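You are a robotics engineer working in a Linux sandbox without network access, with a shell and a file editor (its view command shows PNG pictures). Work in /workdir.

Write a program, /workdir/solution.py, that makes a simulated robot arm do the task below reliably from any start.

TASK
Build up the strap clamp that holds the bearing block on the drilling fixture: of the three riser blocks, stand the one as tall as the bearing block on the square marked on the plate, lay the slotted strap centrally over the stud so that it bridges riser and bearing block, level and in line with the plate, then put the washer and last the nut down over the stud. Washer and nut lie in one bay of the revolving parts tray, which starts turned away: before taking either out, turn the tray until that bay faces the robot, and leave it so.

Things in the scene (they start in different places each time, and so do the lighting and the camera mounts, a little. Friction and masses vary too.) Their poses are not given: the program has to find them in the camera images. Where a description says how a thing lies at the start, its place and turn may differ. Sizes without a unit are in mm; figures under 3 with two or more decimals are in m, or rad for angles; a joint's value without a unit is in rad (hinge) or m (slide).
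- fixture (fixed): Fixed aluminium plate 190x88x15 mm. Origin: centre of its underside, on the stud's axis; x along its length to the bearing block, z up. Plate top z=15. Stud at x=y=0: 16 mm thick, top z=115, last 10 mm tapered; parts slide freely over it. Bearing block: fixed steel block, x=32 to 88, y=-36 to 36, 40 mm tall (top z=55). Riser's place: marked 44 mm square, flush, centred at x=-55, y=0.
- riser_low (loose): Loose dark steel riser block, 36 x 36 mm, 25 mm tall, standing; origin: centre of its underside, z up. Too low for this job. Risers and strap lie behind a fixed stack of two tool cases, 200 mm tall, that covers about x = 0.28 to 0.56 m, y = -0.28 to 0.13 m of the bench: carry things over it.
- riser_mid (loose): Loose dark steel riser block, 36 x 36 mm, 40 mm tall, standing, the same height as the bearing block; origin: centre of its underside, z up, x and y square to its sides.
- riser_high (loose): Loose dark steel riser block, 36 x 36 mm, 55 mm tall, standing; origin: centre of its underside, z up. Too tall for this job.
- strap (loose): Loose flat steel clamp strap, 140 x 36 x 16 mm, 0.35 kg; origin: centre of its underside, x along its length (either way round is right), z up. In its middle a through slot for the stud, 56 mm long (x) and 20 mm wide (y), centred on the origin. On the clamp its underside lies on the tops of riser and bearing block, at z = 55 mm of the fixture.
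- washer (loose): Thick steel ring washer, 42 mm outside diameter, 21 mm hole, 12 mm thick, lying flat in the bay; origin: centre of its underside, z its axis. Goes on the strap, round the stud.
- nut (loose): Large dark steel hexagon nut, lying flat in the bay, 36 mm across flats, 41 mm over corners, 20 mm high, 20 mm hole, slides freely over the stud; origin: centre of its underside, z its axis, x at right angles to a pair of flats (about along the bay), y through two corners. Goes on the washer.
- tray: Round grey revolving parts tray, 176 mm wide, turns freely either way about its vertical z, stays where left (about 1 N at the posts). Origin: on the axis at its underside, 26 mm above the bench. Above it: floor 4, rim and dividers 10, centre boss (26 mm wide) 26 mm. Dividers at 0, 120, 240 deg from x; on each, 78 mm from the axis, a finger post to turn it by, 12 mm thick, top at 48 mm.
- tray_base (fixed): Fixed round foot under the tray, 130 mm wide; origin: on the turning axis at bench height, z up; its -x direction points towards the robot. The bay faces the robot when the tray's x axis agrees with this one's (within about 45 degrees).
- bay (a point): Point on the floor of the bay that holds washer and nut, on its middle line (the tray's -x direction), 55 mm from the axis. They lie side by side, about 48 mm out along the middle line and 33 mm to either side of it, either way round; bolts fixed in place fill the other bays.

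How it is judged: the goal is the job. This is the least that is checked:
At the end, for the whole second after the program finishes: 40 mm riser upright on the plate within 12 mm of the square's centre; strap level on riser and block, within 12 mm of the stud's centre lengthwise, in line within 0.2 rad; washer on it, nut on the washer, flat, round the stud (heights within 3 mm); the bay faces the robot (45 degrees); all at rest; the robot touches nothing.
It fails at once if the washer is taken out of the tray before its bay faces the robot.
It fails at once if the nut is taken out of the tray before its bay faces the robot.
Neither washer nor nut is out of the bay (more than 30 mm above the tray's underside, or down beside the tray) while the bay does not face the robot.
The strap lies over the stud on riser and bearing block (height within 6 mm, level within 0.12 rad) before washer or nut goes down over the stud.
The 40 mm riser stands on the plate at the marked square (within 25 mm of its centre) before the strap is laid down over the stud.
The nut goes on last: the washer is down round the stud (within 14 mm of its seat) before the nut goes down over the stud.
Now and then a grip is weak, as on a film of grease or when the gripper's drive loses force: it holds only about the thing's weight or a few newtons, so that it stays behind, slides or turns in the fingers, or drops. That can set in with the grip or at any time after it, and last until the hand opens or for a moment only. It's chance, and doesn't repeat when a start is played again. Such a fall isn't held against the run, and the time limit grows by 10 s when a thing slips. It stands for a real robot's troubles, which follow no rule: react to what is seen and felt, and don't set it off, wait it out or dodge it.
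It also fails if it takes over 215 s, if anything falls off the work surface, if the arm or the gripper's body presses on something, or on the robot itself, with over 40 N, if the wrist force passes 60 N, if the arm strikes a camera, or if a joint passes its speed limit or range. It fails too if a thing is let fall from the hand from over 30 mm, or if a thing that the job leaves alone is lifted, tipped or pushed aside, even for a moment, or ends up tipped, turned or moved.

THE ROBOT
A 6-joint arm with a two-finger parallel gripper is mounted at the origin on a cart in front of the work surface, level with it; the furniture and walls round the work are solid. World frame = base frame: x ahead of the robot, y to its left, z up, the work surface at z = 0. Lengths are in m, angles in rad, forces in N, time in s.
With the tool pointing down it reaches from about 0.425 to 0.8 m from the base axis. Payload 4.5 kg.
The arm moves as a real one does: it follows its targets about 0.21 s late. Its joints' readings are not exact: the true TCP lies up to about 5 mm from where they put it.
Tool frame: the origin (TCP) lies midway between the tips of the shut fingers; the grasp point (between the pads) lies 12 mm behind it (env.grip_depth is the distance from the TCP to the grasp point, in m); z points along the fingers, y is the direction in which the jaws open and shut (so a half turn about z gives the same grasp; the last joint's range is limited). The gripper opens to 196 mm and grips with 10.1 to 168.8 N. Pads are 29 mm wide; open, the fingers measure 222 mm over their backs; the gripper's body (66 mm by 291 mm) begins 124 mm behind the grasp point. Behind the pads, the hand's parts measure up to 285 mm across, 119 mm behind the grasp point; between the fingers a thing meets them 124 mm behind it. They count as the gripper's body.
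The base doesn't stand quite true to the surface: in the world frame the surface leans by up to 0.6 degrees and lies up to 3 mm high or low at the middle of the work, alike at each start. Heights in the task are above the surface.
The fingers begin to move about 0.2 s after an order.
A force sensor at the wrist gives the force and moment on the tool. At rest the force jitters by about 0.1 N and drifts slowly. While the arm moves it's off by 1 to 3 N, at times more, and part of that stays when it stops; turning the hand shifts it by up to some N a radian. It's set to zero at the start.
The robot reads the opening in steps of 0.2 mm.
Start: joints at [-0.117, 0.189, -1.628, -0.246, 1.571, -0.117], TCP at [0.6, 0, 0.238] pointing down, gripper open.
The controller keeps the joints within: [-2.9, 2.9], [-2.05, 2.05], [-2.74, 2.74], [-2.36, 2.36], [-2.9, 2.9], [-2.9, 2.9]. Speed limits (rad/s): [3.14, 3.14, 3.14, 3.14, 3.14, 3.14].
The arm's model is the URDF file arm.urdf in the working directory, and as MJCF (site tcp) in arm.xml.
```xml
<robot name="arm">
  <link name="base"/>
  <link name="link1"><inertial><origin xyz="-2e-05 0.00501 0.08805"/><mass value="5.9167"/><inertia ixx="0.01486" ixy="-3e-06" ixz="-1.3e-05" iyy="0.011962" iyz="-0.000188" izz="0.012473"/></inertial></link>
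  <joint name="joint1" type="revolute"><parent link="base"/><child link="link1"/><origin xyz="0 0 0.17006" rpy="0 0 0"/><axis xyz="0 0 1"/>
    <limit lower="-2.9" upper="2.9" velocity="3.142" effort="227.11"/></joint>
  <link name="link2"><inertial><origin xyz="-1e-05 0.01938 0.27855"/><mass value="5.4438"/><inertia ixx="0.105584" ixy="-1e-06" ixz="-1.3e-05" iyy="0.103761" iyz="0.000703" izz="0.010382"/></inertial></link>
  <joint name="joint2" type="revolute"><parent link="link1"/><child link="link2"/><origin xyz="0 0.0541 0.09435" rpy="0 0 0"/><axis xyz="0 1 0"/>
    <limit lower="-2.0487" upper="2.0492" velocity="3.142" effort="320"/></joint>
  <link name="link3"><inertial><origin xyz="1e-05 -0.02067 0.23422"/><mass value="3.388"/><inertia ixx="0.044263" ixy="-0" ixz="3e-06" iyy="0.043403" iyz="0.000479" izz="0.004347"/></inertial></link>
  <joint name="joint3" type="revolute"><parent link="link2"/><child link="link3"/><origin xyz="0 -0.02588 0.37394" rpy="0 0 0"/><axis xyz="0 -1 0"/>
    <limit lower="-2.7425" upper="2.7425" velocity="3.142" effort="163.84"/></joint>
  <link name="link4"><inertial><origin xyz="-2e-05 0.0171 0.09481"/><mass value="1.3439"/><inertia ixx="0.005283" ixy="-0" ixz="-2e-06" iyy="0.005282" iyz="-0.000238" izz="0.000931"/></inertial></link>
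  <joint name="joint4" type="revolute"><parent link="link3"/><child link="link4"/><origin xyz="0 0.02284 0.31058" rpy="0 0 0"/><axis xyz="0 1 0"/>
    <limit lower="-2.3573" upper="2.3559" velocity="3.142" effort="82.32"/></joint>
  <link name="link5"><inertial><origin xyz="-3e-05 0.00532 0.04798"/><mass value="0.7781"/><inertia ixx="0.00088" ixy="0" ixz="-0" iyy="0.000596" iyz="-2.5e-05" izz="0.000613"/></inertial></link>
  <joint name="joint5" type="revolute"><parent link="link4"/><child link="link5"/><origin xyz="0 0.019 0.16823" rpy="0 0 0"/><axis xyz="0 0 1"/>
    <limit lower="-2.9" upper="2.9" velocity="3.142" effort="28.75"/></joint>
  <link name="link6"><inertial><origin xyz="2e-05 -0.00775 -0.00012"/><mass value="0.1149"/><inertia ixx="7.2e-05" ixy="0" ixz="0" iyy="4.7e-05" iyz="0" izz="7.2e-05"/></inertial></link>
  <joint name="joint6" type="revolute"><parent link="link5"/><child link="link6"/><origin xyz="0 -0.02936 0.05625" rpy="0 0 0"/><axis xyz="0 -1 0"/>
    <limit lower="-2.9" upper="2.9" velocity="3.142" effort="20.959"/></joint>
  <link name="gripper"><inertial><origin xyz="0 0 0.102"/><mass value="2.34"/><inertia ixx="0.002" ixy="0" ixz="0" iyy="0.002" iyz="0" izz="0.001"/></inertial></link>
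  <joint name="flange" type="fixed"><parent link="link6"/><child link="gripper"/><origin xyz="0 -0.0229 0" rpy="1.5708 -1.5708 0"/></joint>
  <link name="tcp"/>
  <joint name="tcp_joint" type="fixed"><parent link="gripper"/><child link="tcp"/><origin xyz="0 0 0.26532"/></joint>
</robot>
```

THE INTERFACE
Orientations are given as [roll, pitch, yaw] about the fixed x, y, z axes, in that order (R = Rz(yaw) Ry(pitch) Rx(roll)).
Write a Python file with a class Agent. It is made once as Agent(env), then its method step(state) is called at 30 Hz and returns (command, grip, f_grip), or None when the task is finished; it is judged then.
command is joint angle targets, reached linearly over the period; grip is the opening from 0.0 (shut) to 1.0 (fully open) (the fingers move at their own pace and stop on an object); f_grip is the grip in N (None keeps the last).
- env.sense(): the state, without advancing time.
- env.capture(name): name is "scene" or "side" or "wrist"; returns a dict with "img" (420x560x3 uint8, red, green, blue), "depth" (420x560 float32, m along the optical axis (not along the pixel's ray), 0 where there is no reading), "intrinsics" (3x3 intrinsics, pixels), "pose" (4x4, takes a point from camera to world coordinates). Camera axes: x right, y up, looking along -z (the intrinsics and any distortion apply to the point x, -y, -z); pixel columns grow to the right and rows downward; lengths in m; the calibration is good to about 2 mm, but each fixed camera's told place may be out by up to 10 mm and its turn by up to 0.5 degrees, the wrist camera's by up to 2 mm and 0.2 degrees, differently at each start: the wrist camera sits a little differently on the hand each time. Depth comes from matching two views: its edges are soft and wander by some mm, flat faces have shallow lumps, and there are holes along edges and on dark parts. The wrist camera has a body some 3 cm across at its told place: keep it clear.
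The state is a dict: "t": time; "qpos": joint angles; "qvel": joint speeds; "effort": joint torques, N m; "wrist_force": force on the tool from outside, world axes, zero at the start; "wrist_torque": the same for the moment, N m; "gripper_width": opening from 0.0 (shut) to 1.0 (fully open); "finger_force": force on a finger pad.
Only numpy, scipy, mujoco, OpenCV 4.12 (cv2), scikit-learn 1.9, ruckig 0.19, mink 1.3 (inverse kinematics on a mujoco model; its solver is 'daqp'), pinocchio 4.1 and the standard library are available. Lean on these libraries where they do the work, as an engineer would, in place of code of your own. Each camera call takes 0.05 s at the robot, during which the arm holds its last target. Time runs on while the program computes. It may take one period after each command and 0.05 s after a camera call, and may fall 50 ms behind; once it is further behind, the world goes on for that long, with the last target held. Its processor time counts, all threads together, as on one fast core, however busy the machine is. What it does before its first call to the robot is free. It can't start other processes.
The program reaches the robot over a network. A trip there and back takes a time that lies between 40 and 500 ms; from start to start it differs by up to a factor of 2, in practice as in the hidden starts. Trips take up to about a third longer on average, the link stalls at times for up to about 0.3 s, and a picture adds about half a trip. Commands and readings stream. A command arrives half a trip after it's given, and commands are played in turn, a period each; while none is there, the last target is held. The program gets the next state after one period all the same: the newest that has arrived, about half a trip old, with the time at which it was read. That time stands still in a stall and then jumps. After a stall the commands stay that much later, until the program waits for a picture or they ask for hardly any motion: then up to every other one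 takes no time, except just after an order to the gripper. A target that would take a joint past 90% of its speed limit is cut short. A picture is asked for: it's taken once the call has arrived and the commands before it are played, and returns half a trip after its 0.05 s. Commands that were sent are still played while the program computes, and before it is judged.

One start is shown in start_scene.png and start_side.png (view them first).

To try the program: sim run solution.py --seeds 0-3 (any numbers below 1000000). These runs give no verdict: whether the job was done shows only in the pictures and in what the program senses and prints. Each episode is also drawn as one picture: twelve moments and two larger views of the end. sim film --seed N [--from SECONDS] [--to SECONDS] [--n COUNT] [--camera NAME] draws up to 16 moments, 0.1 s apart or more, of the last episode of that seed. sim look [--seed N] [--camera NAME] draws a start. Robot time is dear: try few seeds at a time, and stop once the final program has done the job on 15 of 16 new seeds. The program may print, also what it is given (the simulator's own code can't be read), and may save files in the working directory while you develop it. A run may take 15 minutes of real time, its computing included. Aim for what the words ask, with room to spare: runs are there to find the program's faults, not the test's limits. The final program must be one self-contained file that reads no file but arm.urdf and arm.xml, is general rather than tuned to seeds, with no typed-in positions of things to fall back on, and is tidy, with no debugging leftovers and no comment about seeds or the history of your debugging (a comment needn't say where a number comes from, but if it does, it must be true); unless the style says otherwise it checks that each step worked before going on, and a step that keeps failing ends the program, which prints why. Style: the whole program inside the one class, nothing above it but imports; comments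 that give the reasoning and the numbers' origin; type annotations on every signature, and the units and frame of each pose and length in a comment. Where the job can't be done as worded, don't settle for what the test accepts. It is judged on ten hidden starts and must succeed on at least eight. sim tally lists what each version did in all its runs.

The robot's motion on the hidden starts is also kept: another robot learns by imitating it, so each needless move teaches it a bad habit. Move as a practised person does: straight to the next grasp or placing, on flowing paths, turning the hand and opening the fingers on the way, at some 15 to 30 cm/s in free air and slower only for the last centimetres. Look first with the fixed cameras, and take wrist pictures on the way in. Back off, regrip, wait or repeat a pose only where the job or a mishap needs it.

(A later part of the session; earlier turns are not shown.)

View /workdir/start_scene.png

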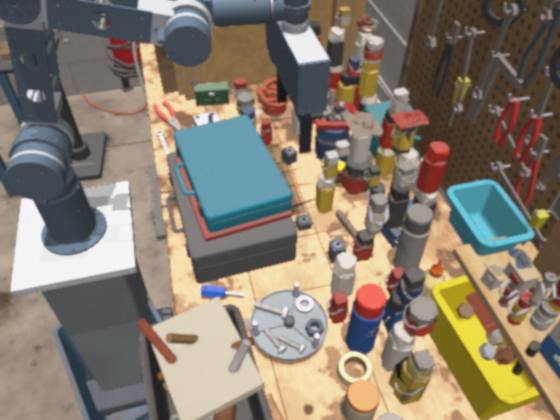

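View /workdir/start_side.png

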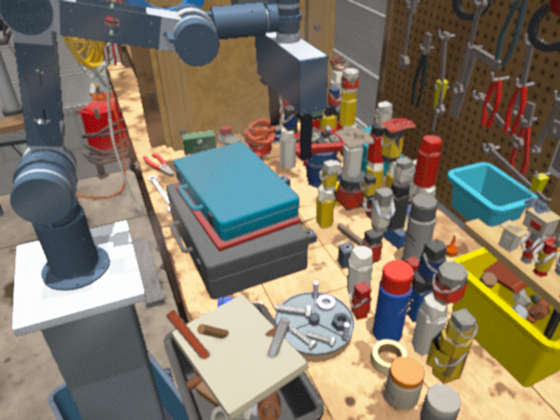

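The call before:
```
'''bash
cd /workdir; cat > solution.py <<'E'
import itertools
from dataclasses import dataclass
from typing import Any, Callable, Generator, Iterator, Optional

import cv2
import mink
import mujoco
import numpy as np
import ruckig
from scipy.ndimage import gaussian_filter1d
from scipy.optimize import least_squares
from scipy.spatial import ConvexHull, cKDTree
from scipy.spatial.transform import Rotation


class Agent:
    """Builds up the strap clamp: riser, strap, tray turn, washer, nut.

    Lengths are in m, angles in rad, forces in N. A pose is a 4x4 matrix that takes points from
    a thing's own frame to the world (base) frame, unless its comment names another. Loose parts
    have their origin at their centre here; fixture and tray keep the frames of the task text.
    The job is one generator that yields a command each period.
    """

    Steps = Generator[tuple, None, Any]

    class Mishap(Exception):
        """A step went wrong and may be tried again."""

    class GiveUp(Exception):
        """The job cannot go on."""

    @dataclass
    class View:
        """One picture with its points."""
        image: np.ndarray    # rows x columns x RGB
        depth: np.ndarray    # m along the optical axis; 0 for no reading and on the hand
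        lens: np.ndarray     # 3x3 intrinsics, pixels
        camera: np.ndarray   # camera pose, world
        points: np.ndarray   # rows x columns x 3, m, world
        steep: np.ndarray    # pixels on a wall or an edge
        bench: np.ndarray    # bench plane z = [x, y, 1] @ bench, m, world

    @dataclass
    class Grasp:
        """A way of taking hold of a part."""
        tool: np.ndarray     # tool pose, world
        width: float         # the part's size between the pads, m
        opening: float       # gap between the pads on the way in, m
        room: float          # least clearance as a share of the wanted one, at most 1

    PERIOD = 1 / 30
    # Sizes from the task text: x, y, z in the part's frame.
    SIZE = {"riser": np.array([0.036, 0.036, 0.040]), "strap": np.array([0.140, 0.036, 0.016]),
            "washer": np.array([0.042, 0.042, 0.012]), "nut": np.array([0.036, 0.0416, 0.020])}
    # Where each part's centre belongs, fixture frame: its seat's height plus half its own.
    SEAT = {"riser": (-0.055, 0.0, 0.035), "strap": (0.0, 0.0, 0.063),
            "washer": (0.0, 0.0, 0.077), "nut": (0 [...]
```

    def off_by(self, goal: np.ndarray) -> float:
        """How far short of a pose (world) the last motion stopped, m."""
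        return float(np.linalg.norm(self.tool[:3, 3] - goal[:3, 3]))

    def forward(self, joints: np.ndarray) -> np.ndarray:
        """Tool pose (world) at these joint angles."""
        self.arm.update(joints)
        return self.arm.get_transform_frame_to_world("tcp", "site").as_matrix()

    def inverse(self, tool: np.ndarray) -> np.ndarray:
        """Joint angles for a tool pose (world) close to the last target."""
        self.arm.update(self.joints)
        self.reach_task.set_target(mink.SE3.from_matrix(tool))
        for _ in range(3):
            velocity = mink.solve_ik(self.arm, [self.reach_task], 1.0, "daqp", damping=1e-6)
            self.arm.integrate_inplace(velocity, 1.0)
        if np.linalg.norm(self.reach_task.compute_error(self.arm)[:3]) > 0.005:
            raise self.GiveUp("the path leads out of the arm's reach")
        return self.arm.q.copy()

    # ------------------------------------------------------------------ looking

    def survey(self) -> None:
        """From the start pose: calibrate the wrist camera, map the bench, find what shows."""
        self.joints = self.state["qpos"].copy()
        self.tool = self.forward(self.joints)
        fixed = [self.env.capture(name) for name in ("scene", "side")]
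        picture = self.env.capture("wrist")
        self.calibrate(picture)
        view = self.wrist_view(picture)
        self.bench = view.bench
        near = self.solid_points(view)
        far = np.vstack([self.register(self.make_view(each), near) for each in fixed])
        self.seen[self.cells(far)] = True
        self.add_obstacles(far)
        self.poses["tray"] = self.find_tray()
        self.update_map(view)
        for name in ("riser", "strap"):
            if (found := self.find(name, view)) is not None:
                self.poses[name] = found

    def calibrate(self, picture: dict) -> None:
        """Find the wrist camera's true place from how it sees the hand: the body's side is
        33 mm from the tool's axis, and the open pads lie evenly to either side of it."""
        self.mount = np.linalg.inv(self.tool) @ picture["pose"]
        view = self.make_view(picture)
        x, y, z = self.apply(np.linalg.inv(self.tool), view.points[view.depth > 0]).T
        side = x[(z > -0.185) & (z < -0.145) & (np.abs(x - 0.033) < 0.005)]
        pad = (z > -0.06) & (z < -0.01) & (np.abs(x) < 0.01)
        pads = [y[pad & (np.abs(y - sign * self.width() / 2) < 0.004)] for sign in (1, -1)]
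        if min(len(side), *map(len, pads)) > 20:
            self.mount_error[:2] = 0.033 - np.median(side), -np.mean([np.median(p) for p in pads])

    def make_view(self, picture: dict, shift: np.ndarray = np.zeros(3)) -> View:
        """Turn a capture into points, with the camera moved by `shift` (m, world)."""
        depth, lens, camera = picture["depth"], picture["intrinsics"], picture["pose"].copy()
        camera[:3, 3] += shift
        # Fill single missing pixels, so that they do not count as edges.
        depth = np.where(depth > 0, depth, cv2.medianBlur(depth, 3))
        rows, columns = np.indices(depth.shape, np.float32)
        rays = np.dstack([(columns - lens[0, 2]) / lens[0, 0], (lens[1, 2] - rows) / lens[1, 1],
                          -np.ones_like(depth)]).astype(np.float32)
        points = cv2.transform(rays * depth[..., None], camera[:3].astype(np.float32))
        smooth = cv2.GaussianBlur(np.ascontiguousarray(points[..., 2]), (5, 5), 0.9)
        rise = np.hypot(cv2.Sobel(smooth, -1, 1, 0), cv2.Sobel(smooth, -1, 0, 1)) / 8
        steep = rise > depth / lens[0, 0]     # more than 45 degrees
        return self.View(picture["img"], depth, lens, camera, points, steep, self.bench)

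    def tool_in(self, view: View) -> np.ndarray:
        """The tool's pose (world) when a wrist picture was taken."""
        return view.camera @ np.linalg.inv(self.frame(np.eye(3), self.mount_error) @ self.mount)

    def wrist_view(self, picture: dict) -> View:
        """A wrist picture with the mount corrected, the hand blanked and the bench measured."""
        told = picture["pose"] @ np.linalg.inv(self.mount)
        view = self.make_view(picture, told[:3, :3] @ self.mount_error)
        inner = self.width() / 2
        boxes = [((-0.0145, 0.0145), (sign * inner, sign * (inner + self.FINGER)), (0, -0.13))
                 for sign in (1, -1)] + [((-0.033, 0.033), (-0.15, 0.15), (-0.124, -0.2))]
        hand = np.zeros(view.depth.shape, np.uint8)
        for box in boxes:
            pixels, _ = self.project(view, self.apply(told, np.array(list(itertools.product(*box)))))
            cv2.fillConvexPoly(hand, cv2.convexHull(pixels.astype(np.int32)), 1)
        view.depth[cv2.dilate(hand, np.ones((7, 7), np.uint8)) > 0] = 0
        view.bench = self.fit_bench(view.points[::4, ::4][view.depth[::4, ::4] > 0], 0.008)
        return view

    def look(self) -> View:
        """Take a wrist picture and bring the map up to date."""
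        picture = self.env.capture("wrist")
        self.state = self.env.sense()
        view = self.wrist_view(picture)
        self.update_map(view)
        return view

    def fit_bench(self, points: np.ndarray, band: float) -> np.ndarray:
        """The plane through those points (world) within `band` (m) of the known bench."""
        plane, terms = self.bench, np.column_stack([points[:, :2], np.ones(len(points))])
        for limit in (band, band / 2, band / 3, band / 4):
            flat = np.abs(points[:, 2] - terms @ plane) < limit
            if flat.sum() < 800 or points[flat, :2].std(axis=0).min() < 0.03:
                return self.bench
            plane = np.linalg.lstsq(terms[flat], points[flat, 2], rcond=None)[0]
        return plane

    def solid_points(self, view: View) -> np.ndarray:
        """A view's points (world) over the bench, less the streaks that trail from edges."""
        spread = cv2.morphologyEx(view.depth, cv2.MORPH_GRADIENT, np.ones((3, 3), np.uint8))
        sure = (view.depth > 0) & (spread < np.minimum(0.04 * view.depth, 0.03))
        stride = 2 if view.depth.max() < 1.5 else 1
        points = view.points[::stride, ::stride][sure[::stride, ::stride]].astype(float)
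        return points[np.all((points > (0.2, -0.75, -0.03)) & (points < (1.0, 0.7, 0.42)), axis=1)]

    def register(self, view: View, near: np.ndarray) -> np.ndarray:
        """A fixed camera's points (world) without the robot, moved to agree with the wrist
        camera's points `near`: its told pose may put them some 20 mm off."""
        points = self.solid_points(view)
        local = np.abs(self.apply(np.linalg.inv(self.tool), points) - (0, 0, -0.2))
        points = points[~np.all(local < (0.06, 0.18, 0.225), axis=1)]
        points[:, 2] -= (np.column_stack([points[:, :2], np.ones(len(points))])
                         @ (self.fit_bench(points[::5], 0.028) - self.bench))
        standing = self.thin(points[points[:, 2] > 0.02])
        tree = cKDTree(near[near[:, 2] > 0.02])
        standing = standing[tree.query(standing, distance_upper_bound=0.025)[0] < 0.025]
        shift = np.zeros(3)
        for limit in np.linspace(0.02, 0.006, 12):
            gaps, nearest = tree.query(standing + shift, distance_upper_bound=limit)
            if (paired := gaps < limit).sum() > 50:
                shift[:2] += 1.5 * (tree.data[nearest[paired]] - standing[paired] - shift).mean(axis=0)[:2]
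        return points + shift

    def thin(self, points: np.ndarray) -> np.ndarray:
        """One point of each 4 mm cube."""
        keys = np.floor(points / 0.004).astype(np.int64) @ [1_000_000, 1_000, 1]
        return points[np.unique(keys, return_index=True)[1]]

    def add_obstacles(self, points: np.ndarray) -> None:
        standing = points[:, 2] - points[:, :2] @ self.bench[:2] - self.bench[2] > 0.008
        self.obstacles = self.thin(np.vstack([points[standing], self.obstacles]))

    def update_map(self, view: View) -> None:
        """Replace the map's points by a wrist picture's, wherever that sees as far or further."""
        pixels, depth = self.project(view, self.obstacles)
        nearest = cv2.erode(view.depth, np.ones((3, 3), np.uint8))
        reading = self.read(nearest, pixels)
        self.obstacles = self.obstacles[~((reading > 0) & (depth > 0) & (reading > depth - 0.005))]
        points = self.solid_points(view)
        if self.held:
            local = self.apply(np.linalg.inv(self.tool_in(view) @ self.in_hand), points)
            points = points[self.distance(self.held, local) > 0.022]
        self.add_obstacles(points)
        self.mark_seen(view)

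    def mark_seen(self, view: View) -> None:
        self.seen[self.cells(view.points[::2, ::2][view.depth[::2, ::2] > 0])] = True

    def forget(self, name: str, pose: np.ndarray) -> None:
        """Take a part that lay at this pose (world) out of the map."""
        local = self.apply(np.linalg.inv(pose), self.obstacles)
        self.obstacles = self.obstacles[self.distance(name, local) > 0.004]

    def search(self, name: str) -> Steps:
        """Look for a thing from above the largest patches of bench not yet seen."""
        near = self.poses.pop("lost", None)
        for _ in range(6):
            place = self.unseen_place(near)
            yield from self.travel(self.viewpoint(place))
            view = self.look()
            self.seen[tuple(slice(i - 12, i + 13) for i in self.cells(place))] = True
            if self.held:
                self.check_hand(view)
            if (found := self.find(name, view)) is not None:
                self.poses[name] = found
                return
        raise self.GiveUp(f"the {name} is nowhere to be seen")

    def unseen_place(self, near: Optional[np.ndarray]) -> np.ndarray:
        """The middle (x, y; world) of the most promising unseen patch within reach, if given
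        preferably close to the pose `near` (world)."""
        x, y = np.indices(self.MAP_SHAPE) * self.CELL + self.MAP_CORNER[:, None, None]
        workable = (np.abs(np.hypot(x, y) - 0.58) < 0.16) & (np.abs(y) < x)
        seen = cv2.dilate(self.seen.astype(np.uint8), np.ones((3, 3), np.uint8)) > 0
        promise = cv2.GaussianBlur((workable & ~seen).astype(np.float32), (0, 0), 12) * workable
        if near is not None:
            promise *= np.exp(-np.hypot(x - near[0, 3], y - near[1, 3]) / 0.2)
        best = np.unravel_index(np.argmax(promise), self.MAP_SHAPE)
        return np.array([x[best], y[best]])

    def project(self, view: View, points: np.ndarray) -> tuple[np.ndarray, np.ndarray]:
        """Pixels (column, row) and depths (m) at which a view shows points (world)."""
        local = (points - view.camera[:3, 3]) @ view.camera[:3, :3] * (1, -1, -1)
        return (local @ view.lens.T)[:, :2] / np.maximum(local[:, 2:], 1e-3), local[:, 2]

    @staticmethod
    def read(image: np.ndarray, pixels: np.ndarray) -> np.ndarray:
        """An image's values at pixels (column, row); 0 outside it."""
        index = np.round(pixels).astype(int)
        inside = np.clip(index, 0, [image.shape[1] - 1, image.shape[0] - 1])
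        return image[inside[:, 1], inside[:, 0]] * np.all(index == inside, axis=1)

    # ------------------------------------------------------------------ recognising

    def distance(self, name: str, points: np.ndarray) -> np.ndarray:
        """Signed distance (m) of points (the thing's frame) from its shape in the task text."""
        x, y, z = points.T
        radius = np.hypot(x, y)

        def box(half_x: float, half_y: float, middle: float = 0.0) -> np.ndarray:
            return np.maximum(np.abs(x - middle) - half_x, np.abs(y) - half_y)

        def prism(outline: np.ndarray, low: float, high: float) -> np.ndarray:
            return self.corner(outline, np.maximum(low - z, z - high))

        if name == "fixture":
            stud = radius - np.interp(z, (0.105, self.STUD_TOP), (0.008, 0.005))
            return np.minimum.reduce([prism(box(0.095, 0.044), -0.01, 0.015),
                                      prism(box(0.028, 0.036, 0.06), 0, 0.055),
                                      prism(stud, 0, self.STUD_TOP)])
        if name == "tray":
            bearing = (np.arctan2(y, x) + np.pi / 3) % (2 * np.pi / 3) - np.pi / 3
            along, aside = radius * np.cos(bearing), np.abs(radius * np.sin(bearing))
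            ribs = np.maximum(np.minimum(aside - 0.0015, 0.085 - radius), radius - 0.088)
            post = np.hypot(along - self.POST_RADIUS, aside) - 0.006
            return np.minimum.reduce([prism(radius - 0.088, -0.01, 0.004), prism(ribs, 0, self.TRAY_RIM),
                                      prism(radius - 0.013, 0, 0.026), prism(post, 0, self.POST_TOP)])
        if name == "riser":
            outline = box(0.018, 0.018)
        elif name == "strap":
            outline = np.maximum(box(0.07, 0.018), -box(0.028, 0.01))
        elif name == "washer":
            outline = np.maximum(radius - 0.021, 0.0105 - radius)
        else:
            flats = np.maximum(np.abs(x), 0.5 * np.abs(x) + 0.866 * np.abs(y)) - 0.018
            outline = np.maximum(flats, 0.01 - radius)
        return prism(outline, -self.SIZE[name][2] / 2, self.SIZE[name][2] / 2)

    @staticmethod
    def corner(*gaps: np.ndarray) -> np.ndarray:
        """Signed distance from a corner, given those from its mutually square faces."""
        return np.minimum(np.maximum.reduce(gaps), 0) + np.sqrt(sum(np.maximum(g, 0) ** 2 for g in gaps))

    def sample_skin(self, name: str) -> tuple[np.ndarray, np.ndarray]:
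        """Points on a part's faces (its frame), 2 mm clear of all edges, and their normals."""
        points = np.random.default_rng(0).uniform(-0.5, 0.5, (4000, 3)) * self.SIZE[name]
        depth = self.distance(name, points)
        points, depth = points[depth < -0.002], depth[depth < -0.002]
        normals = np.column_stack([self.distance(name, points + 1e-5 * axis) - depth
                                   for axis in np.eye(3)]) / 1e-5
        return points - depth[:, None] * normals, normals

    def window(self, view: View, centre: np.ndarray, radius: float) -> tuple[np.ndarray, np.ndarray]:
        """A view's points (world) round a place (world), and which of them are steep."""
        pixel, depth = self.project(view, centre[None])
        reach = 1.2 * radius * view.lens[0, 0] / max(depth[0], 0.1)
        crop = tuple(slice(int(max(at - reach, 0)), int(max(at + reach, 0))) for at in pixel[0, ::-1])
        valid = view.depth[crop] > 0
        return view.points[crop][valid].astype(float), view.steep[crop][valid]

    def refine(self, name: str, view: View, pose: np.ndarray) -> np.ndarray:
        """Fit a thing's shape to the depth points, starting from a pose (world) a few mm off."""
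        loose = name in self.SIZE
        points, steep = self.window(view, pose[:3, 3], self.SIZE[name][0] / 2 + 0.02 if loose else 0.13)
        # Faces settle height and tilt with few points; walls and edges are scarce, and settle the rest.
        keep = steep | (np.arange(len(points)) % (2 if loose else 13) == 0)
        points = points[keep]
        for band in (0.006, 0.003):
            underside = pose[2, 3] - (np.abs(pose[2, :3]) @ self.SIZE[name] / 2 if loose else 0)
            local = self.apply(np.linalg.inv(pose), points[points[:, 2] > underside + 0.003])
            local = local[np.abs(self.distance(name, local)) < band]
            local = local[::len(local) // 2000 + 1]
            if len(local) < 30:
                break

            def change(values: np.ndarray) -> np.ndarray:
                # Shifts in mm and turns in 20 mrad move the edges about equally.
                return self.frame(Rotation.from_rotvec(values[3:] * 0.02).as_matrix(), values[:3] * 1e-3)

            def misfit(values: np.ndarray) -> np.ndarray:
                # The slight pull on the values steadies what the shape leaves open.
                return np.append(1e3 * self.distance(name, self.apply(change(values), local)), 0.05 * values)

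            fit = least_squares(misfit, np.zeros(6), loss="cauchy", f_scale=band * 330,
                                max_nfev=8, ftol=1e-4)
            pose = pose @ np.linalg.inv(change(fit.x))
        return pose

    def agreement(self, name: str, view: View, pose: np.ndarray, tolerance: float) -> float:
        """The share of a part's facing skin that the depth confirms, less twice the share that
        the camera sees right through. Skin that is merely hidden counts for nothing."""
        skin, normals = self.skin[name]
        sight = np.linalg.inv(pose)[:3] @ view.camera[:, 3]
        pixels, depth = self.project(view, self.apply(pose, skin[normals @ sight > 0.5 * np.linalg.norm(sight)]))
        beyond = self.read(view.depth, pixels) - depth
        return float(np.mean(np.abs(beyond) < tolerance) - 2 * np.mean(beyond > tolerance)) if len(depth) else 0.0

    def stands_alone(self, name: str, view: View, pose: np.ndarray, gripped: bool) -> bool:
        """Whether a fitted part is not just a piece of something larger, and, for the riser,
        whether it stands on something: that tells it from the higher and the lower one."""
        points, _ = self.window(view, pose[:3, 3], self.SIZE[name][0] / 2 + 0.03)
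        local = self.apply(np.linalg.inv(pose), points)
        gap = self.distance(name, local)
        axis = np.argmax(np.abs(pose[2, :3]))
        level = np.abs(local[:, axis] * np.sign(pose[2, axis]) - self.SIZE[name][axis] / 2) < 0.0025
        if np.sum(level & (gap > 0.003) & (gap < 0.008)) > 0.15 * np.sum(level & (gap < 0.003)):
            return False
        if name != "riser" or gripped:
            return True
        around = (np.linalg.norm(points[:, :2] - pose[:2, 3], axis=1) < 0.042) & (gap > 0.004)
        underside = pose[2, 3] - np.abs(pose[2, :3]) @ self.SIZE[name] / 2
        return bool(around.any() and np.mean(np.abs(points[around, 2] - underside) < 0.003) > 0.25)

    def faces(self, view: View) -> Iterator[tuple[np.ndarray, np.ndarray]]:
        """Flat patches that face upwards: for each, a pose (world) at its middle with z along
        its normal and x, y along its sides, and its two sizes (m)."""
        count, labels, boxes, _ = cv2.connectedComponentsWithStats(
            (~view.steep & (view.depth > 0)).astype(np.uint8), connectivity=4)
        for label in range(1, count):
            left, top, wide, high, area = boxes[label]
            if not 60 < area < 25000:
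                continue
            crop = np.s_[top:top + high, left:left + wide]
            points = view.points[crop][labels[crop] == label].astype(float)
            middle = points.mean(axis=0)
            spread, axes = np.linalg.eigh(np.cov(points.T))
            if spread[0] > 0.0025 ** 2:
                continue
            plane = self.swing(np.eye(3)[2], axes[:, 0] * np.sign(axes[2, 0]))
            flat = ((points - middle) @ plane)[:, :2].astype(np.float32)
            centre, sides, turn = cv2.minAreaRect(flat * 1e3)
            # The soft edges take about two pixels off each side.
            rim = 4 * np.linalg.norm(middle - view.camera[:3, 3]) / view.lens[0, 0]
            yield (self.frame(plane @ self.yaw(np.radians(turn)), middle + plane[:, :2] @ centre * 1e-3),
                   np.array(sides) * 1e-3 + rim)

    def guesses(self, view: View, size: np.ndarray, uppers: tuple[int, ...]) -> Iterator[np.ndarray]:
        """Poses (world) of the centre of a box of this size (m) that would show one of the view's
        patches as the face square to one of the axes `uppers`, or as a corner of that face."""
        for (face, sides), upper, quarter in itertools.product(list(self.faces(view)), uppers, (0, 1)):
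            rotation = self.yaw(quarter * np.pi / 2) @ np.roll(np.eye(3), 2 - upper, axis=0)
            extent = np.abs(rotation) @ size
            missing = extent[:2] - sides
            if missing.min() < -0.007 or np.prod(sides) < 0.2 * np.prod(extent[:2]):
                continue
            for x, y in itertools.product(*[(0,) if m < 0.006 else (-m / 2, m / 2) for m in missing]):
                yield face @ self.frame(rotation, (x, y, -extent[2] / 2))

    def find(self, name: str, view: View, expected: Optional[np.ndarray] = None,
             gripped: bool = False) -> Optional[np.ndarray]:
        """A thing's pose (world) in a wrist view, tried first where it is expected, or None."""
        if name == "fixture":
            return self.find_fixture(view)

        def confirm(guess: np.ndarray) -> tuple[float, np.ndarray]:
            pose = self.refine(name, view, guess)
            score = self.agreement(name, view, pose, 0.0025)
            return (score if score > 0.45 and self.stands_alone(name, view, pose, gripped) else 0.0), pose

        score, pose = (0.0, None) if expected is None else confirm(expected)
        if score < 0.75:
            # A fallen part may lie on its side.
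            uppers = {"riser": (2, 0), "strap": (2, 1), "washer": (2,), "nut": (2, 0)}[name]
            rated = [(self.agreement(name, view, guess, 0.003), guess)
                     for guess in self.guesses(view, self.SIZE[name], uppers)
                     if not gripped or np.linalg.norm(guess[:3, 3] - expected[:3, 3]) < 0.04]
            rated = [pair for pair in sorted(rated, key=lambda pair: -pair[0])
                     if pair[0] > 0.3 and self.stands_alone(name, view, pair[1], gripped)]
            for _, guess in rated[:3]:
                score, pose = max((score, pose), confirm(guess), key=lambda pair: pair[0])
                if score > 0.9:
                    break
        if score == 0:
            return None
        # A small face gives its tilt to a degree or two; lying flat, it has the bench's.
        axis, up = np.argmax(np.abs(pose[2, :3])), self.normal(view.bench)
        upper = pose[:3, axis] * np.sign(pose[2, axis])
        if not gripped and self.angle(upper, up) < 0.06:
            top = pose[:3, 3] + upper * self.SIZE[name][axis] / 2
            pose = self.frame(self.swing(upper, up) @ pose[:3, :3], top - up * self.SIZE[name][axis] / 2)
        return pose

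    def find_fixture(self, view: View) -> Optional[np.ndarray]:
        """The fixture's pose (world), from its bearing block's top, or None."""
        up, best, most = self.normal(view.bench), None, 0
        for block in self.guesses(view, np.array([0.056, 0.072, 0.11]), (2,)):
            # As a box twice the height of the block's top, it has its centre on the bench.
            if abs(block[2, 3] - view.bench @ [*block[:2, 3], 1]) > 0.005:
                continue
            for turn in (0, np.pi):
                level = self.frame(self.swing(block[:3, 2], up) @ block[:3, :3], block[:3, 3])
                pose = level @ self.frame(self.yaw(turn)) @ self.frame(np.eye(3), (-0.06, 0, 0))
                if (count := self.fixture_points(view, pose, 0.004)) > most:
                    best, most = pose, count
        if best is None or most < 0.5:
            return None
        best = self.refine("fixture", view, self.refine("fixture", view, best))
        return best if self.fixture_points(view, best, 0.002) > 0.8 else None

    def fixture_points(self, view: View, pose: np.ndarray, tolerance: float) -> float:
        """The share of the points over the plate that lie on a fixture at this pose (world)."""
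        local = self.apply(np.linalg.inv(pose), self.window(view, pose[:3, 3], 0.12)[0][::7])
        local = local[np.all(np.abs(local) < (0.095, 0.044, 0.06), axis=1)]
        if np.sum(local[:, 0] < 0) < 100:
            return 0.0
        return float(np.mean(np.abs(self.distance("fixture", local)) < tolerance))

    def measure_fixture(self, view: View) -> None:
        """Sharpen the fixture's pose from a picture taken close above it."""
        self.poses["fixture"] = self.refine("fixture", view, self.poses["fixture"])

    def find_tray(self) -> np.ndarray:
        """The tray's rough place (pose, world; turn unknown): the best 176 mm disc in the map
        that stands as high as the tray and its load, with lower ground round it."""
        x, y = np.indices(self.MAP_SHAPE) * self.CELL + self.MAP_CORNER[:, None, None]
        ground = self.bench[0] * x + self.bench[1] * y + self.bench[2]
        height = self.height_map() - ground
        radius = np.hypot(*(np.indices((45, 45)) - 22)) * self.CELL
        disc = ((radius < 0.088) * 1.0 - ((radius > 0.093) & (radius < 0.11))) / np.sum(radius < 0.088)
        match = cv2.filter2D(((height > 0.02) & (height < 0.06)).astype(np.float32), -1, disc)
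        match *= np.hypot(x, y) < 0.8
        best = np.unravel_index(np.argmax(match), self.MAP_SHAPE)
        if match[best] < 0.5:
            raise self.GiveUp("the fixed cameras do not show the tray")
        return self.frame(np.eye(3), (x[best], y[best], ground[best] + self.TRAY_BASE))

    def measure_tray(self, view: View, find_bay: bool = False) -> None:
        """Measure the tray's pose. Its shape repeats every third of a turn; washer and nut,
        if `find_bay`, or else the turn known so far, say which third holds."""
        tray = self.poses["tray"]
        local = self.apply(np.linalg.inv(tray), self.window(view, tray[:3, 3], 0.12)[0])
        radius = np.hypot(local[:, 0], local[:, 1])
        posts = local[(np.abs(radius - self.POST_RADIUS) < 0.012)
                      & (np.abs(local[:, 2] - self.POST_TOP + 0.003) < 0.008)]
        if len(posts) < 20:
            raise self.Mishap("no finger post of the tray is in view")
        turn = np.angle(np.mean(np.exp(3j * np.arctan2(posts[:, 1], posts[:, 0])))) / 3
        tray = self.refine("tray", view, tray @ self.frame(self.yaw(turn)))
        self.poses["tray"] = tray = self.refine("tray", view, tray)
        if find_bay:
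            for name in ("washer", "nut"):
                if not (name in self.poses and self.is_seated(name)):
                    self.poses.pop(name, None)
                    if (found := self.find(name, view)) is not None:
                        self.poses[name] = found
        load = [self.poses[name][:3, 3] for name in (("washer", "nut") if find_bay else (self.task,))
                if self.in_tray(name)]
        if not load:
            raise self.Mishap("neither washer nor nut shows in the tray")
        x, y, _ = self.apply(np.linalg.inv(tray), np.mean(load, axis=0))
        third = 2 * np.pi / 3
        self.poses["tray"] = tray @ self.frame(self.yaw(np.round(np.arctan2(-y, -x) / third) * third))

    # ------------------------------------------------------------------ geometry

    def to_row(self, tool: np.ndarray) -> np.ndarray:
        """A tool pose (world) as x, y, z (m), lean about x and y, and yaw (rad). Yaw is kept
        within half a turn of the azimuth, so blending two rows never overwinds the wrist."""
        lean = self.swing(self.DOWN[:, 2], tool[:3, 2])
        side = lean.T @ tool[:3, 0]
        azimuth = np.arctan2(tool[1, 3], tool[0, 3])
        return np.array([*tool[:3, 3], *cv2.Rodrigues(lean)[0][:2, 0],
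                         azimuth + self.wrap(np.arctan2(side[1], side[0]) - azimuth)])

    def to_rotation(self, rows: np.ndarray) -> np.ndarray:
        lean = Rotation.from_rotvec(rows[..., 3:] * (1, 1, 0))
        return (lean * Rotation.from_rotvec(rows[..., 3:] * (0, 0, 1))).as_matrix() @ self.DOWN

    def to_pose(self, row: np.ndarray) -> np.ndarray:
        return self.frame(self.to_rotation(row), row[:3])

    @staticmethod
    def frame(rotation: np.ndarray, place: Any = (0, 0, 0)) -> np.ndarray:
        pose = np.eye(4)
        pose[:3, :3], pose[:3, 3] = rotation, place
        return pose

    @staticmethod
    def apply(pose: np.ndarray, points: np.ndarray) -> np.ndarray:
        return points @ pose[:3, :3].T + pose[:3, 3]

    @staticmethod
    def nearby(points: np.ndarray, centre: np.ndarray, radius: float) -> np.ndarray:
        """The points within `radius` (m) of a centre, seen from above."""
        return points[np.hypot(*(points[:, :2] - centre[:2]).T) < radius]

    @staticmethod
    def yaw(angle: float) -> np.ndarray:
        return cv2.Rodrigues(np.array([0.0, 0.0, angle]))[0]

    @staticmethod
    def swing(start: np.ndarray, end: np.ndarray) -> np.ndarray:
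        """The least rotation that takes one unit vector to another."""
        cross = np.outer(end, start) - np.outer(start, end)
        return np.eye(3) + cross + cross @ cross / max(1 + start @ end, 1e-9)

    @staticmethod
    def angle(first: np.ndarray, second: np.ndarray) -> float:
        return float(np.arccos(np.clip(first @ second, -1, 1)))

    @staticmethod
    def normal(plane: np.ndarray) -> np.ndarray:
        """The upward unit normal of the plane z = [x, y, 1] @ plane."""
        return np.array([-plane[0], -plane[1], 1.0]) / np.sqrt(1 + plane[:2] @ plane[:2])

    @staticmethod
    def wrap(angle: float) -> float:
        return (angle + np.pi) % (2 * np.pi) - np.pi
E
python - <<'E'
import re
s=open('/workdir/solution.py').read()
s=s.replace('''            self.measure_tray(view)
''','''            self.measure_tray(view, [name])
''')
s=s.replace('''        self.measure_tray(self.look(), find_bay=True)
''','''        view = self.look()
        for name in ("washer", "nut"):
            if name not in self.poses or self.in_tray(name):
                if (found := self.find(name, view)) is not None:
                    self.poses[name] = found
        self.measure_tray(view, ["washer", "nut"])
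''')
a=s.index('        if find_bay:');b=s.index('        if not load:')
s=s[:a]+'        load = [self.poses[name][:3, 3] for name in names if self.in_tray(name)]\n'+s[b:]
s=s.replace('find_bay: bool = False','names: list[str]').replace('''washer and nut,
        if `find_bay`, or else the turn known so far, say which third holds.''','''the named parts
        that lie in it say which third is the bay.''')
open('/workdir/solution.py','w').write(s)
E
cat > dev/off.py <<'E'
import sys,os,time;os.environ['OMP_NUM_THREADS']='1';os.environ['OPENBLAS_NUM_THREADS']='1'
from u import *
cv2.setNumThreads(1)
os.chdir('/workdir');sys.path.insert(0,'/workdir')
from solution import Agent
class Env:
    def __init__(s,g):s.g=g;s.c=None
    def capture(s,n):
        c=s.c if s.c is not None else s.g[n]
        return {k:(v.copy() if hasattr(v,'copy') else v) for k,v in c.items()}
    def sense(s):return s.c['st']
def ps(T):
    return 'None' if T is None else '(%.1f %.1f %.1f yaw %.1f tilt %.1f)'%(*T[:3,3]*1e3,np.degrees(np.arctan2(T[1,0],T[0,0])),np.degrees(np.arccos(abs(T[2,2]))))
def mk(g):
    e=Env(g);a=Agent(e);a.state=g['st'];t=time.time();a.survey();a.dt=time.time()-t;return a,e
E
cat > dev/t1.py <<'E'
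from off import *
for g in starts():
    a,e=mk(g);print('survey %.2f'%a.dt,len(a.obstacles),a.mount_error,'nbv',a.unseen_place(None),{k:ps(v) for k,v in a.poses.items()})
    for n in ('riser','strap'):
        if n in a.poses:
            t=time.time();gr=a.plan_grasp(n);print('   ',n,ps(gr.tool),gr.width,gr.opening,'room %.2f'%gr.room,'%.2fs'%(time.time()-t))
    if 'all' in g:
        W=[c for c in g['all'] if c['name']=='wrist']
        for i in (2,3,4,5,6,7):
            e.c=W[i];t=time.time();v=a.look();o=['look %.2f'%(time.time()-t)]
            for n in ('riser','strap','fixture','washer','nut'):
                t=time.time();f=a.find(n,v);o.append('%s %s %.2f'%(n,ps(f),time.time()-t))
                if f is not None:a.poses[n]=f
            if i>5:
                t=time.time();a.measure_tray(v,['washer','nut']);o.append('tray %s %.2f'%(ps(a.poses['tray']),time.time()-t))
                t=time.time();arc,turn=a.plan_turn(.026);o.append('turn %.0f %s %s %.2f'%(np.degrees(turn),arc[0],arc[-1],time.time()-t))
            print('     ',i,' | '.join(o))
E
cd dev; python t1.py
```

```text
survey 0.61 94643 [ 0.0001 -0.0008  0.    ] nbv [0.435 0.255] {'tray': '(490.0 -365.0 26.5 yaw 0.0 tilt 0.0)', 'riser': '(632.1 -160.0 22.0 yaw 81.8 tilt 0.5)', 'strap': '(619.0 107.5 11.9 yaw 74.0 tilt 0.5)'}
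    riser (632.5 -160.1 20.0 yaw -8.2 tilt 11.7) 0.036 0.049999999999999996 room 0.62 0.29s
    strap (619.4 107.5 8.4 yaw -16.0 tilt 5.6) 0.14 0.15400000000000003 room 0.74 0.19s
survey 0.59 95260 [ 0.0019 -0.0012  0.    ] nbv [0.44 0.26] {'tray': '(500.0 -405.0 23.4 yaw 0.0 tilt 0.0)', 'riser': '(670.4 91.3 19.6 yaw 79.1 tilt 0.3)', 'strap': '(600.1 138.4 8.0 yaw 77.8 tilt 0.3)'}
    riser (670.3 91.3 14.6 yaw -10.9 tilt 0.3) 0.036 0.049999999999999996 room -0.39 0.31s
    strap (600.1 138.5 3.0 yaw -12.2 tilt 0.3) 0.14 0.15400000000000003 room 0.85 0.06s
survey 0.53 94586 [0.0013 0.0007 0.    ] nbv [0.435 0.27 ] {'tray': '(475.0 -415.0 22.7 yaw 0.0 tilt 0.0)', 'riser': '(690.2 98.5 19.7 yaw 87.2 tilt 0.4)', 'strap': '(616.4 126.0 8.1 yaw 81.7 tilt 0.4)'}
    riser (690.6 98.5 17.7 yaw -2.8 tilt 11.7) 0.036 0.049999999999999996 room -0.27 0.28s
    strap (616.7 125.9 4.7 yaw -8.3 tilt 5.7) 0.14 0.15400000000000003 room 1.00 0.05s
survey 0.59 98084 [ 0.0017 -0.0013  0.    ] nbv [0.44  0.275] {'tray': '(480.0 -370.0 21.5 yaw 0.0 tilt 0.0)', 'riser': '(634.2 -135.8 17.8 yaw 155.9 tilt 4.7)', 'strap': '(603.2 135.5 7.9 yaw 86.1 tilt 0.5)'}
    riser (634.0 -136.0 15.8 yaw 66.3 tilt 7.3) 0.036 0.049999999999999996 room -0.74 0.41s
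    strap (602.8 135.6 5.9 yaw -3.8 tilt 12.3) 0.14 0.15400000000000003 room -0.09 0.28s
survey 0.57 95099 [-0.0008 -0.0013  0.    ] nbv [0.435 0.27 ] {'tray': '(490.0 -360.0 21.5 yaw 0.0 tilt 0.0)', 'riser': '(606.7 -132.5 17.3 yaw 71.8 tilt 0.4)', 'strap': '(679.7 180.6 6.5 yaw 102.7 tilt 0.4)'}
    riser (607.0 -132.6 13.8 yaw -18.3 tilt 5.7) 0.036 0.049999999999999996 room -0.18 0.36s
    strap (680.1 180.7 4.5 yaw 12.7 tilt 11.9) 0.14 0.14800000000000002 room -0.72 0.37s
survey 0.62 98570 [ 0.0001 -0.0006  0.    ] nbv [0.44 0.25] {'tray': '(495.0 -365.0 20.4 yaw 0.0 tilt 0.0)', 'riser': '(614.5 -49.9 16.5 yaw 164.0 tilt 0.5)'}
    riser (614.4 -49.8 11.5 yaw -16.0 tilt 0.5) 0.036 0.049999999999999996 room 0.49 0.25s
survey 0.56 93579 [0.0015 0.0005 0.    ] nbv [0.44  0.255] {'tray': '(460.0 -365.0 22.9 yaw 0.0 tilt 0.0)', 'riser': '(642.5 14.8 19.9 yaw 87.6 tilt 0.4)', 'strap': '(613.2 202.6 9.1 yaw 90.0 tilt 0.4)'}
    riser (642.9 14.8 17.9 yaw -2.5 tilt 11.8) 0.036 0.049999999999999996 room 0.86 0.12s
    strap (612.9 202.6 11.6 yaw -0.1 tilt 5.8) 0.14 0.15400000000000003 room 1.00 0.07s
      2 look 0.04 | riser (642.1 13.1 19.5 yaw 178.2 tilt 0.4) 0.14 | strap (613.5 201.3 8.2 yaw 90.6 tilt 0.4) 0.09 | fixture None 0.02 | washer None 0.11 | nut (543.5 297.3 75.3 yaw 94.4 tilt 0.4) 0.14
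      3 look 0.04 | riser None 0.06 | strap (614.5 200.3 7.7 yaw 90.4 tilt 0.3) 0.08 | fixture (443.7 296.3 0.7 yaw 83.9 tilt 0.2) 0.09 | washer None 0.03 | nut None 0.04
      4 look 0.04 | riser None 0.06 | strap (614.1 199.6 7.5 yaw 90.4 tilt 0.4) 0.13 | fixture (443.9 296.2 0.8 yaw 83.7 tilt 0.2) 0.09 | washer None 0.04 | nut None 0.04
      5 look 0.04 | riser (643.5 14.9 21.1 yaw 86.3 tilt 0.5) 0.18 | strap (719.1 -176.9 -1.8 yaw 101.1 tilt 66.5) 0.13 | fixture None 0.06 | washer (630.0 -351.4 114.0 yaw 93.3 tilt 0.5) 0.08 | nut (521.8 -354.5 29.5 yaw 45.8 tilt 0.5) 0.09
      6 look 0.04 | riser None 0.07 | strap None 0.13 | fixture None 0.13 | washer (589.3 -557.1 -10.5 yaw 139.3 tilt 0.7) 0.06 | nut (521.7 -355.3 30.6 yaw 92.5 tilt 0.7) 0.08 | tray (464.9 -370.1 27.6 yaw 160.5 tilt 0.1) 0.12 | turn -199 [ 0.5243 -0.3195  0.0635  0.      0.     -0.6724] [ 0.3924 -0.3987  0.0637  0.      0.     -1.8724] 0.74
      7 look 0.04 | riser None 0.09 | strap None 0.17 | fixture None 0.14 | washer (589.0 -560.2 -10.6 yaw 30.9 tilt 0.7) 0.06 | nut (522.0 -355.4 30.5 yaw 116.4 tilt 0.7) 0.09 | tray (464.6 -370.9 28.5 yaw 160.5 tilt 0.3) 0.09 | turn 161 [ 0.4787 -0.4475  0.0648  0.      0.     -1.4591] [ 0.4761 -0.2937  0.0644  0.      0.     -1.4591] 0.86
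survey 0.57 99451 [ 0.0022 -0.0015  0.    ] nbv [0.435 0.265] {'tray': '(490.0 -390.0 22.1 yaw 0.0 tilt 0.0)', 'riser': '(633.8 -288.5 17.0 yaw 86.7 tilt 0.3)', 'strap': '(641.2 157.2 5.7 yaw 93.1 tilt 0.3)'}
    riser (633.4 -288.5 15.0 yaw -3.3 tilt 12.3) 0.036 0.049999999999999996 room 0.01 0.63s
    strap (641.5 157.2 2.2 yaw 3.1 tilt 5.8) 0.14 0.15400000000000003 room 1.00 0.05s
      2 look 0.05 | riser None 0.11 | strap (640.8 155.6 5.8 yaw 93.2 tilt 0.2) 0.10 | fixture None 0.05 | washer (540.4 296.5 76.4 yaw 130.1 tilt 4.1) 0.09 | nut (543.2 296.9 72.6 yaw 141.9 tilt 4.5) 0.12
      3 look 0.04 | riser None 0.05 | strap None 0.11 | fixture (424.6 265.9 -1.1 yaw 81.6 tilt 0.2) 0.09 | washer None 0.03 | nut None 0.03
      4 look 0.04 | riser None 0.04 | strap None 0.09 | fixture (424.7 266.2 -0.7 yaw 81.8 tilt 0.4) 0.08 | washer None 0.03 | nut None 0.03
      5 look 0.04 | riser (634.4 -288.4 16.2 yaw 86.1 tilt 0.3) 0.15 | strap (712.4 -179.9 -4.6 yaw 100.9 tilt 71.6) 0.14 | fixture None 0.09 | washer (630.6 -352.4 112.8 yaw 99.6 tilt 0.3) 0.07 | nut (524.3 -446.0 36.2 yaw 24.3 tilt 0.3) 0.13
      6 look 0.05 | riser (638.1 -286.2 16.4 yaw 178.2 tilt 0.5) 0.09 | strap (635.1 -573.4 -14.1 yaw 164.7 tilt 0.5) 0.16 | fixture None 0.08 | washer (589.0 -560.3 -12.1 yaw 79.9 tilt 0.5) 0.06 | nut (460.2 -444.6 27.4 yaw 124.3 tilt 0.5) 0.09 | tray (490.4 -396.5 25.4 yaw 91.0 tilt 0.2) 0.12 | turn -130 [ 0.4236 -0.4366  0.0616  0.      0.     -1.2035] [ 0.5026 -0.3193  0.0612  0.      0.     -1.2035] 0.10
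      7 look 0.04 | riser None 0.12 | strap None 0.19 | fixture None 0.10 | washer (589.6 -560.9 -11.8 yaw 53.4 tilt 0.5) 0.07 | nut (525.5 -444.1 36.4 yaw 142.9 tilt 0.5) 0.08 | tray (490.8 -395.9 28.5 yaw 90.2 tilt 0.5) 0.12 | turn -129 [ 0.4234 -0.4348  0.065   0.      0.     -1.2024] [ 0.5029 -0.3185  0.0638  0.      0.     -1.2024] 0.11
survey 0.62 98951 [-0.0001 -0.0005  0.    ] nbv [0.44 0.26] {'tray': '(475.0 -385.0 24.4 yaw 0.0 tilt 0.0)', 'riser': '(662.9 72.3 21.7 yaw 6.1 tilt 0.5)', 'strap': '(641.6 217.5 10.7 yaw 112.7 tilt 0.5)'}
    riser (662.9 72.4 16.7 yaw 6.1 tilt 0.5) 0.036 0.049999999999999996 room -0.13 0.37s
    strap (640.8 217.1 14.7 yaw 22.6 tilt 11.9) 0.14 0.15400000000000003 room 0.09 0.41s
      2 look 0.04 | riser (662.3 70.5 21.2 yaw 96.3 tilt 0.4) 0.12 | strap (640.6 215.8 9.6 yaw 113.4 tilt 0.4) 0.12 | fixture None 0.06 | washer None 0.10 | nut (544.1 297.7 77.4 yaw 103.5 tilt 0.4) 0.13
      3 look 0.05 | riser None 0.07 | strap (640.7 214.0 8.5 yaw 112.3 tilt 0.4) 0.11 | fixture (443.0 326.7 2.8 yaw 84.1 tilt 0.2) 0.08 | washer None 0.03 | nut None 0.04
      4 look 0.04 | riser None 0.05 | strap (401.1 403.2 -5.8 yaw 89.8 tilt 0.4) 0.13 | fixture (443.2 325.6 2.7 yaw 84.1 tilt 0.1) 0.09 | washer None 0.03 | nut None 0.03
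      5 look 0.04 | riser None 0.12 | strap (719.0 -176.4 -0.4 yaw 101.6 tilt 65.4) 0.09 | fixture None 0.05 | washer (631.0 -351.6 115.7 yaw 85.7 tilt 0.5) 0.07 | nut (533.0 -411.4 39.2 yaw 172.8 tilt 0.5) 0.08
      6 look 0.04 | riser None 0.08 | strap None 0.14 | fixture None 0.07 | washer (588.5 -557.7 -8.7 yaw 58.1 tilt 0.7) 0.07 | nut (478.8 -447.0 31.1 yaw 133.0 tilt 0.7) 0.08 | tray (479.1 -388.2 28.8 yaw 123.8 tilt 0.2) 0.13 | turn -163 [ 0.4448 -0.4581  0.065   0.      0.      1.4135] [ 0.4914 -0.311   0.0645  0.      0.      1.4135] 0.18
      7 look 0.04 | riser None 0.10 | strap None 0.18 | fixture None 0.10 | washer (589.3 -560.9 -8.9 yaw 0.3 tilt 0.7) 0.06 | nut (534.4 -410.7 40.0 yaw 169.2 tilt 0.7) 0.08 | tray (479.5 -388.8 30.9 yaw 123.1 tilt 0.4) 0.11 | turn -162 [ 0.4443 -0.4581  0.0674  0.      0.      1.4131] [ 0.4917 -0.3115  0.0664  0.      0.      1.4131] 0.20
survey 0.60 95111 [ 0.0005 -0.0022  0.    ] nbv [0.435 0.26 ] {'tray': '(465.0 -355.0 26.6 yaw 0.0 tilt 0.0)', 'riser': '(607.9 -131.5 22.1 yaw 16.6 tilt 0.2)', 'strap': '(674.8 124.3 10.7 yaw 91.5 tilt 0.2)'}
    riser (607.9 -131.5 17.1 yaw 16.6 tilt 0.2) 0.036 0.049999999999999996 room 1.00 0.03s
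    strap (674.0 124.3 14.7 yaw 1.5 tilt 11.9) 0.14 0.15400000000000003 room 0.76 0.31s
      2 look 0.04 | riser None 0.10 | strap (674.5 122.9 10.9 yaw 91.2 tilt 0.2) 0.13 | fixture (477.9 312.8 4.1 yaw 85.8 tilt 0.4) 0.13 | washer None 0.09 | nut (544.1 296.7 77.7 yaw 94.7 tilt 0.2) 0.13
      3 look 0.04 | riser None 0.04 | strap None 0.09 | fixture (477.7 311.2 3.5 yaw 85.5 tilt 0.4) 0.08 | washer None 0.02 | nut None 0.03
      4 look 0.04 | riser None 0.06 | strap None 0.12 | fixture (477.5 311.0 3.4 yaw 85.5 tilt 0.4) 0.11 | washer None 0.04 | nut None 0.04
      5 look 0.04 | riser (608.7 -130.2 22.3 yaw 109.7 tilt 4.4) 0.22 | strap (713.1 -178.3 0.9 yaw 100.9 tilt 73.0) 0.07 | fixture None 0.06 | washer (631.1 -351.3 117.0 yaw 86.1 tilt 0.3) 0.07 | nut None 0.12
      6 look 0.04 | riser None 0.07 | strap (637.1 -569.2 -8.4 yaw 167.6 tilt 0.5) 0.15 | fixture None 0.07 | washer (589.3 -558.5 -6.7 yaw 82.6 tilt 0.5) 0.06 | nut (506.1 -409.7 32.8 yaw 138.6 tilt 0.5) 0.07 | tray (469.8 -363.6 30.7 yaw 92.2 tilt 0.2) 0.12 | turn -130 [ 0.4668 -0.2857  0.0669  0.      0.     -1.1822] [ 0.5316 -0.4114  0.0664  0.      0.     -1.1822] 0.11
      7 look 0.04 | riser None 0.11 | strap None 0.17 | fixture None 0.03 | washer (505.5 -409.4 36.4 yaw 71.0 tilt 0.5) 0.08 | nut (506.3 -409.5 32.6 yaw 69.4 tilt 0.5) 0.10 | tray (469.4 -363.4 33.1 yaw 91.8 tilt 0.6) 0.10 | turn -130 [ 0.5382 -0.3998  0.0694  0.      0.      0.1267] [ 0.3973 -0.3926  0.0694  0.      0.      0.1267] 0.02
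```

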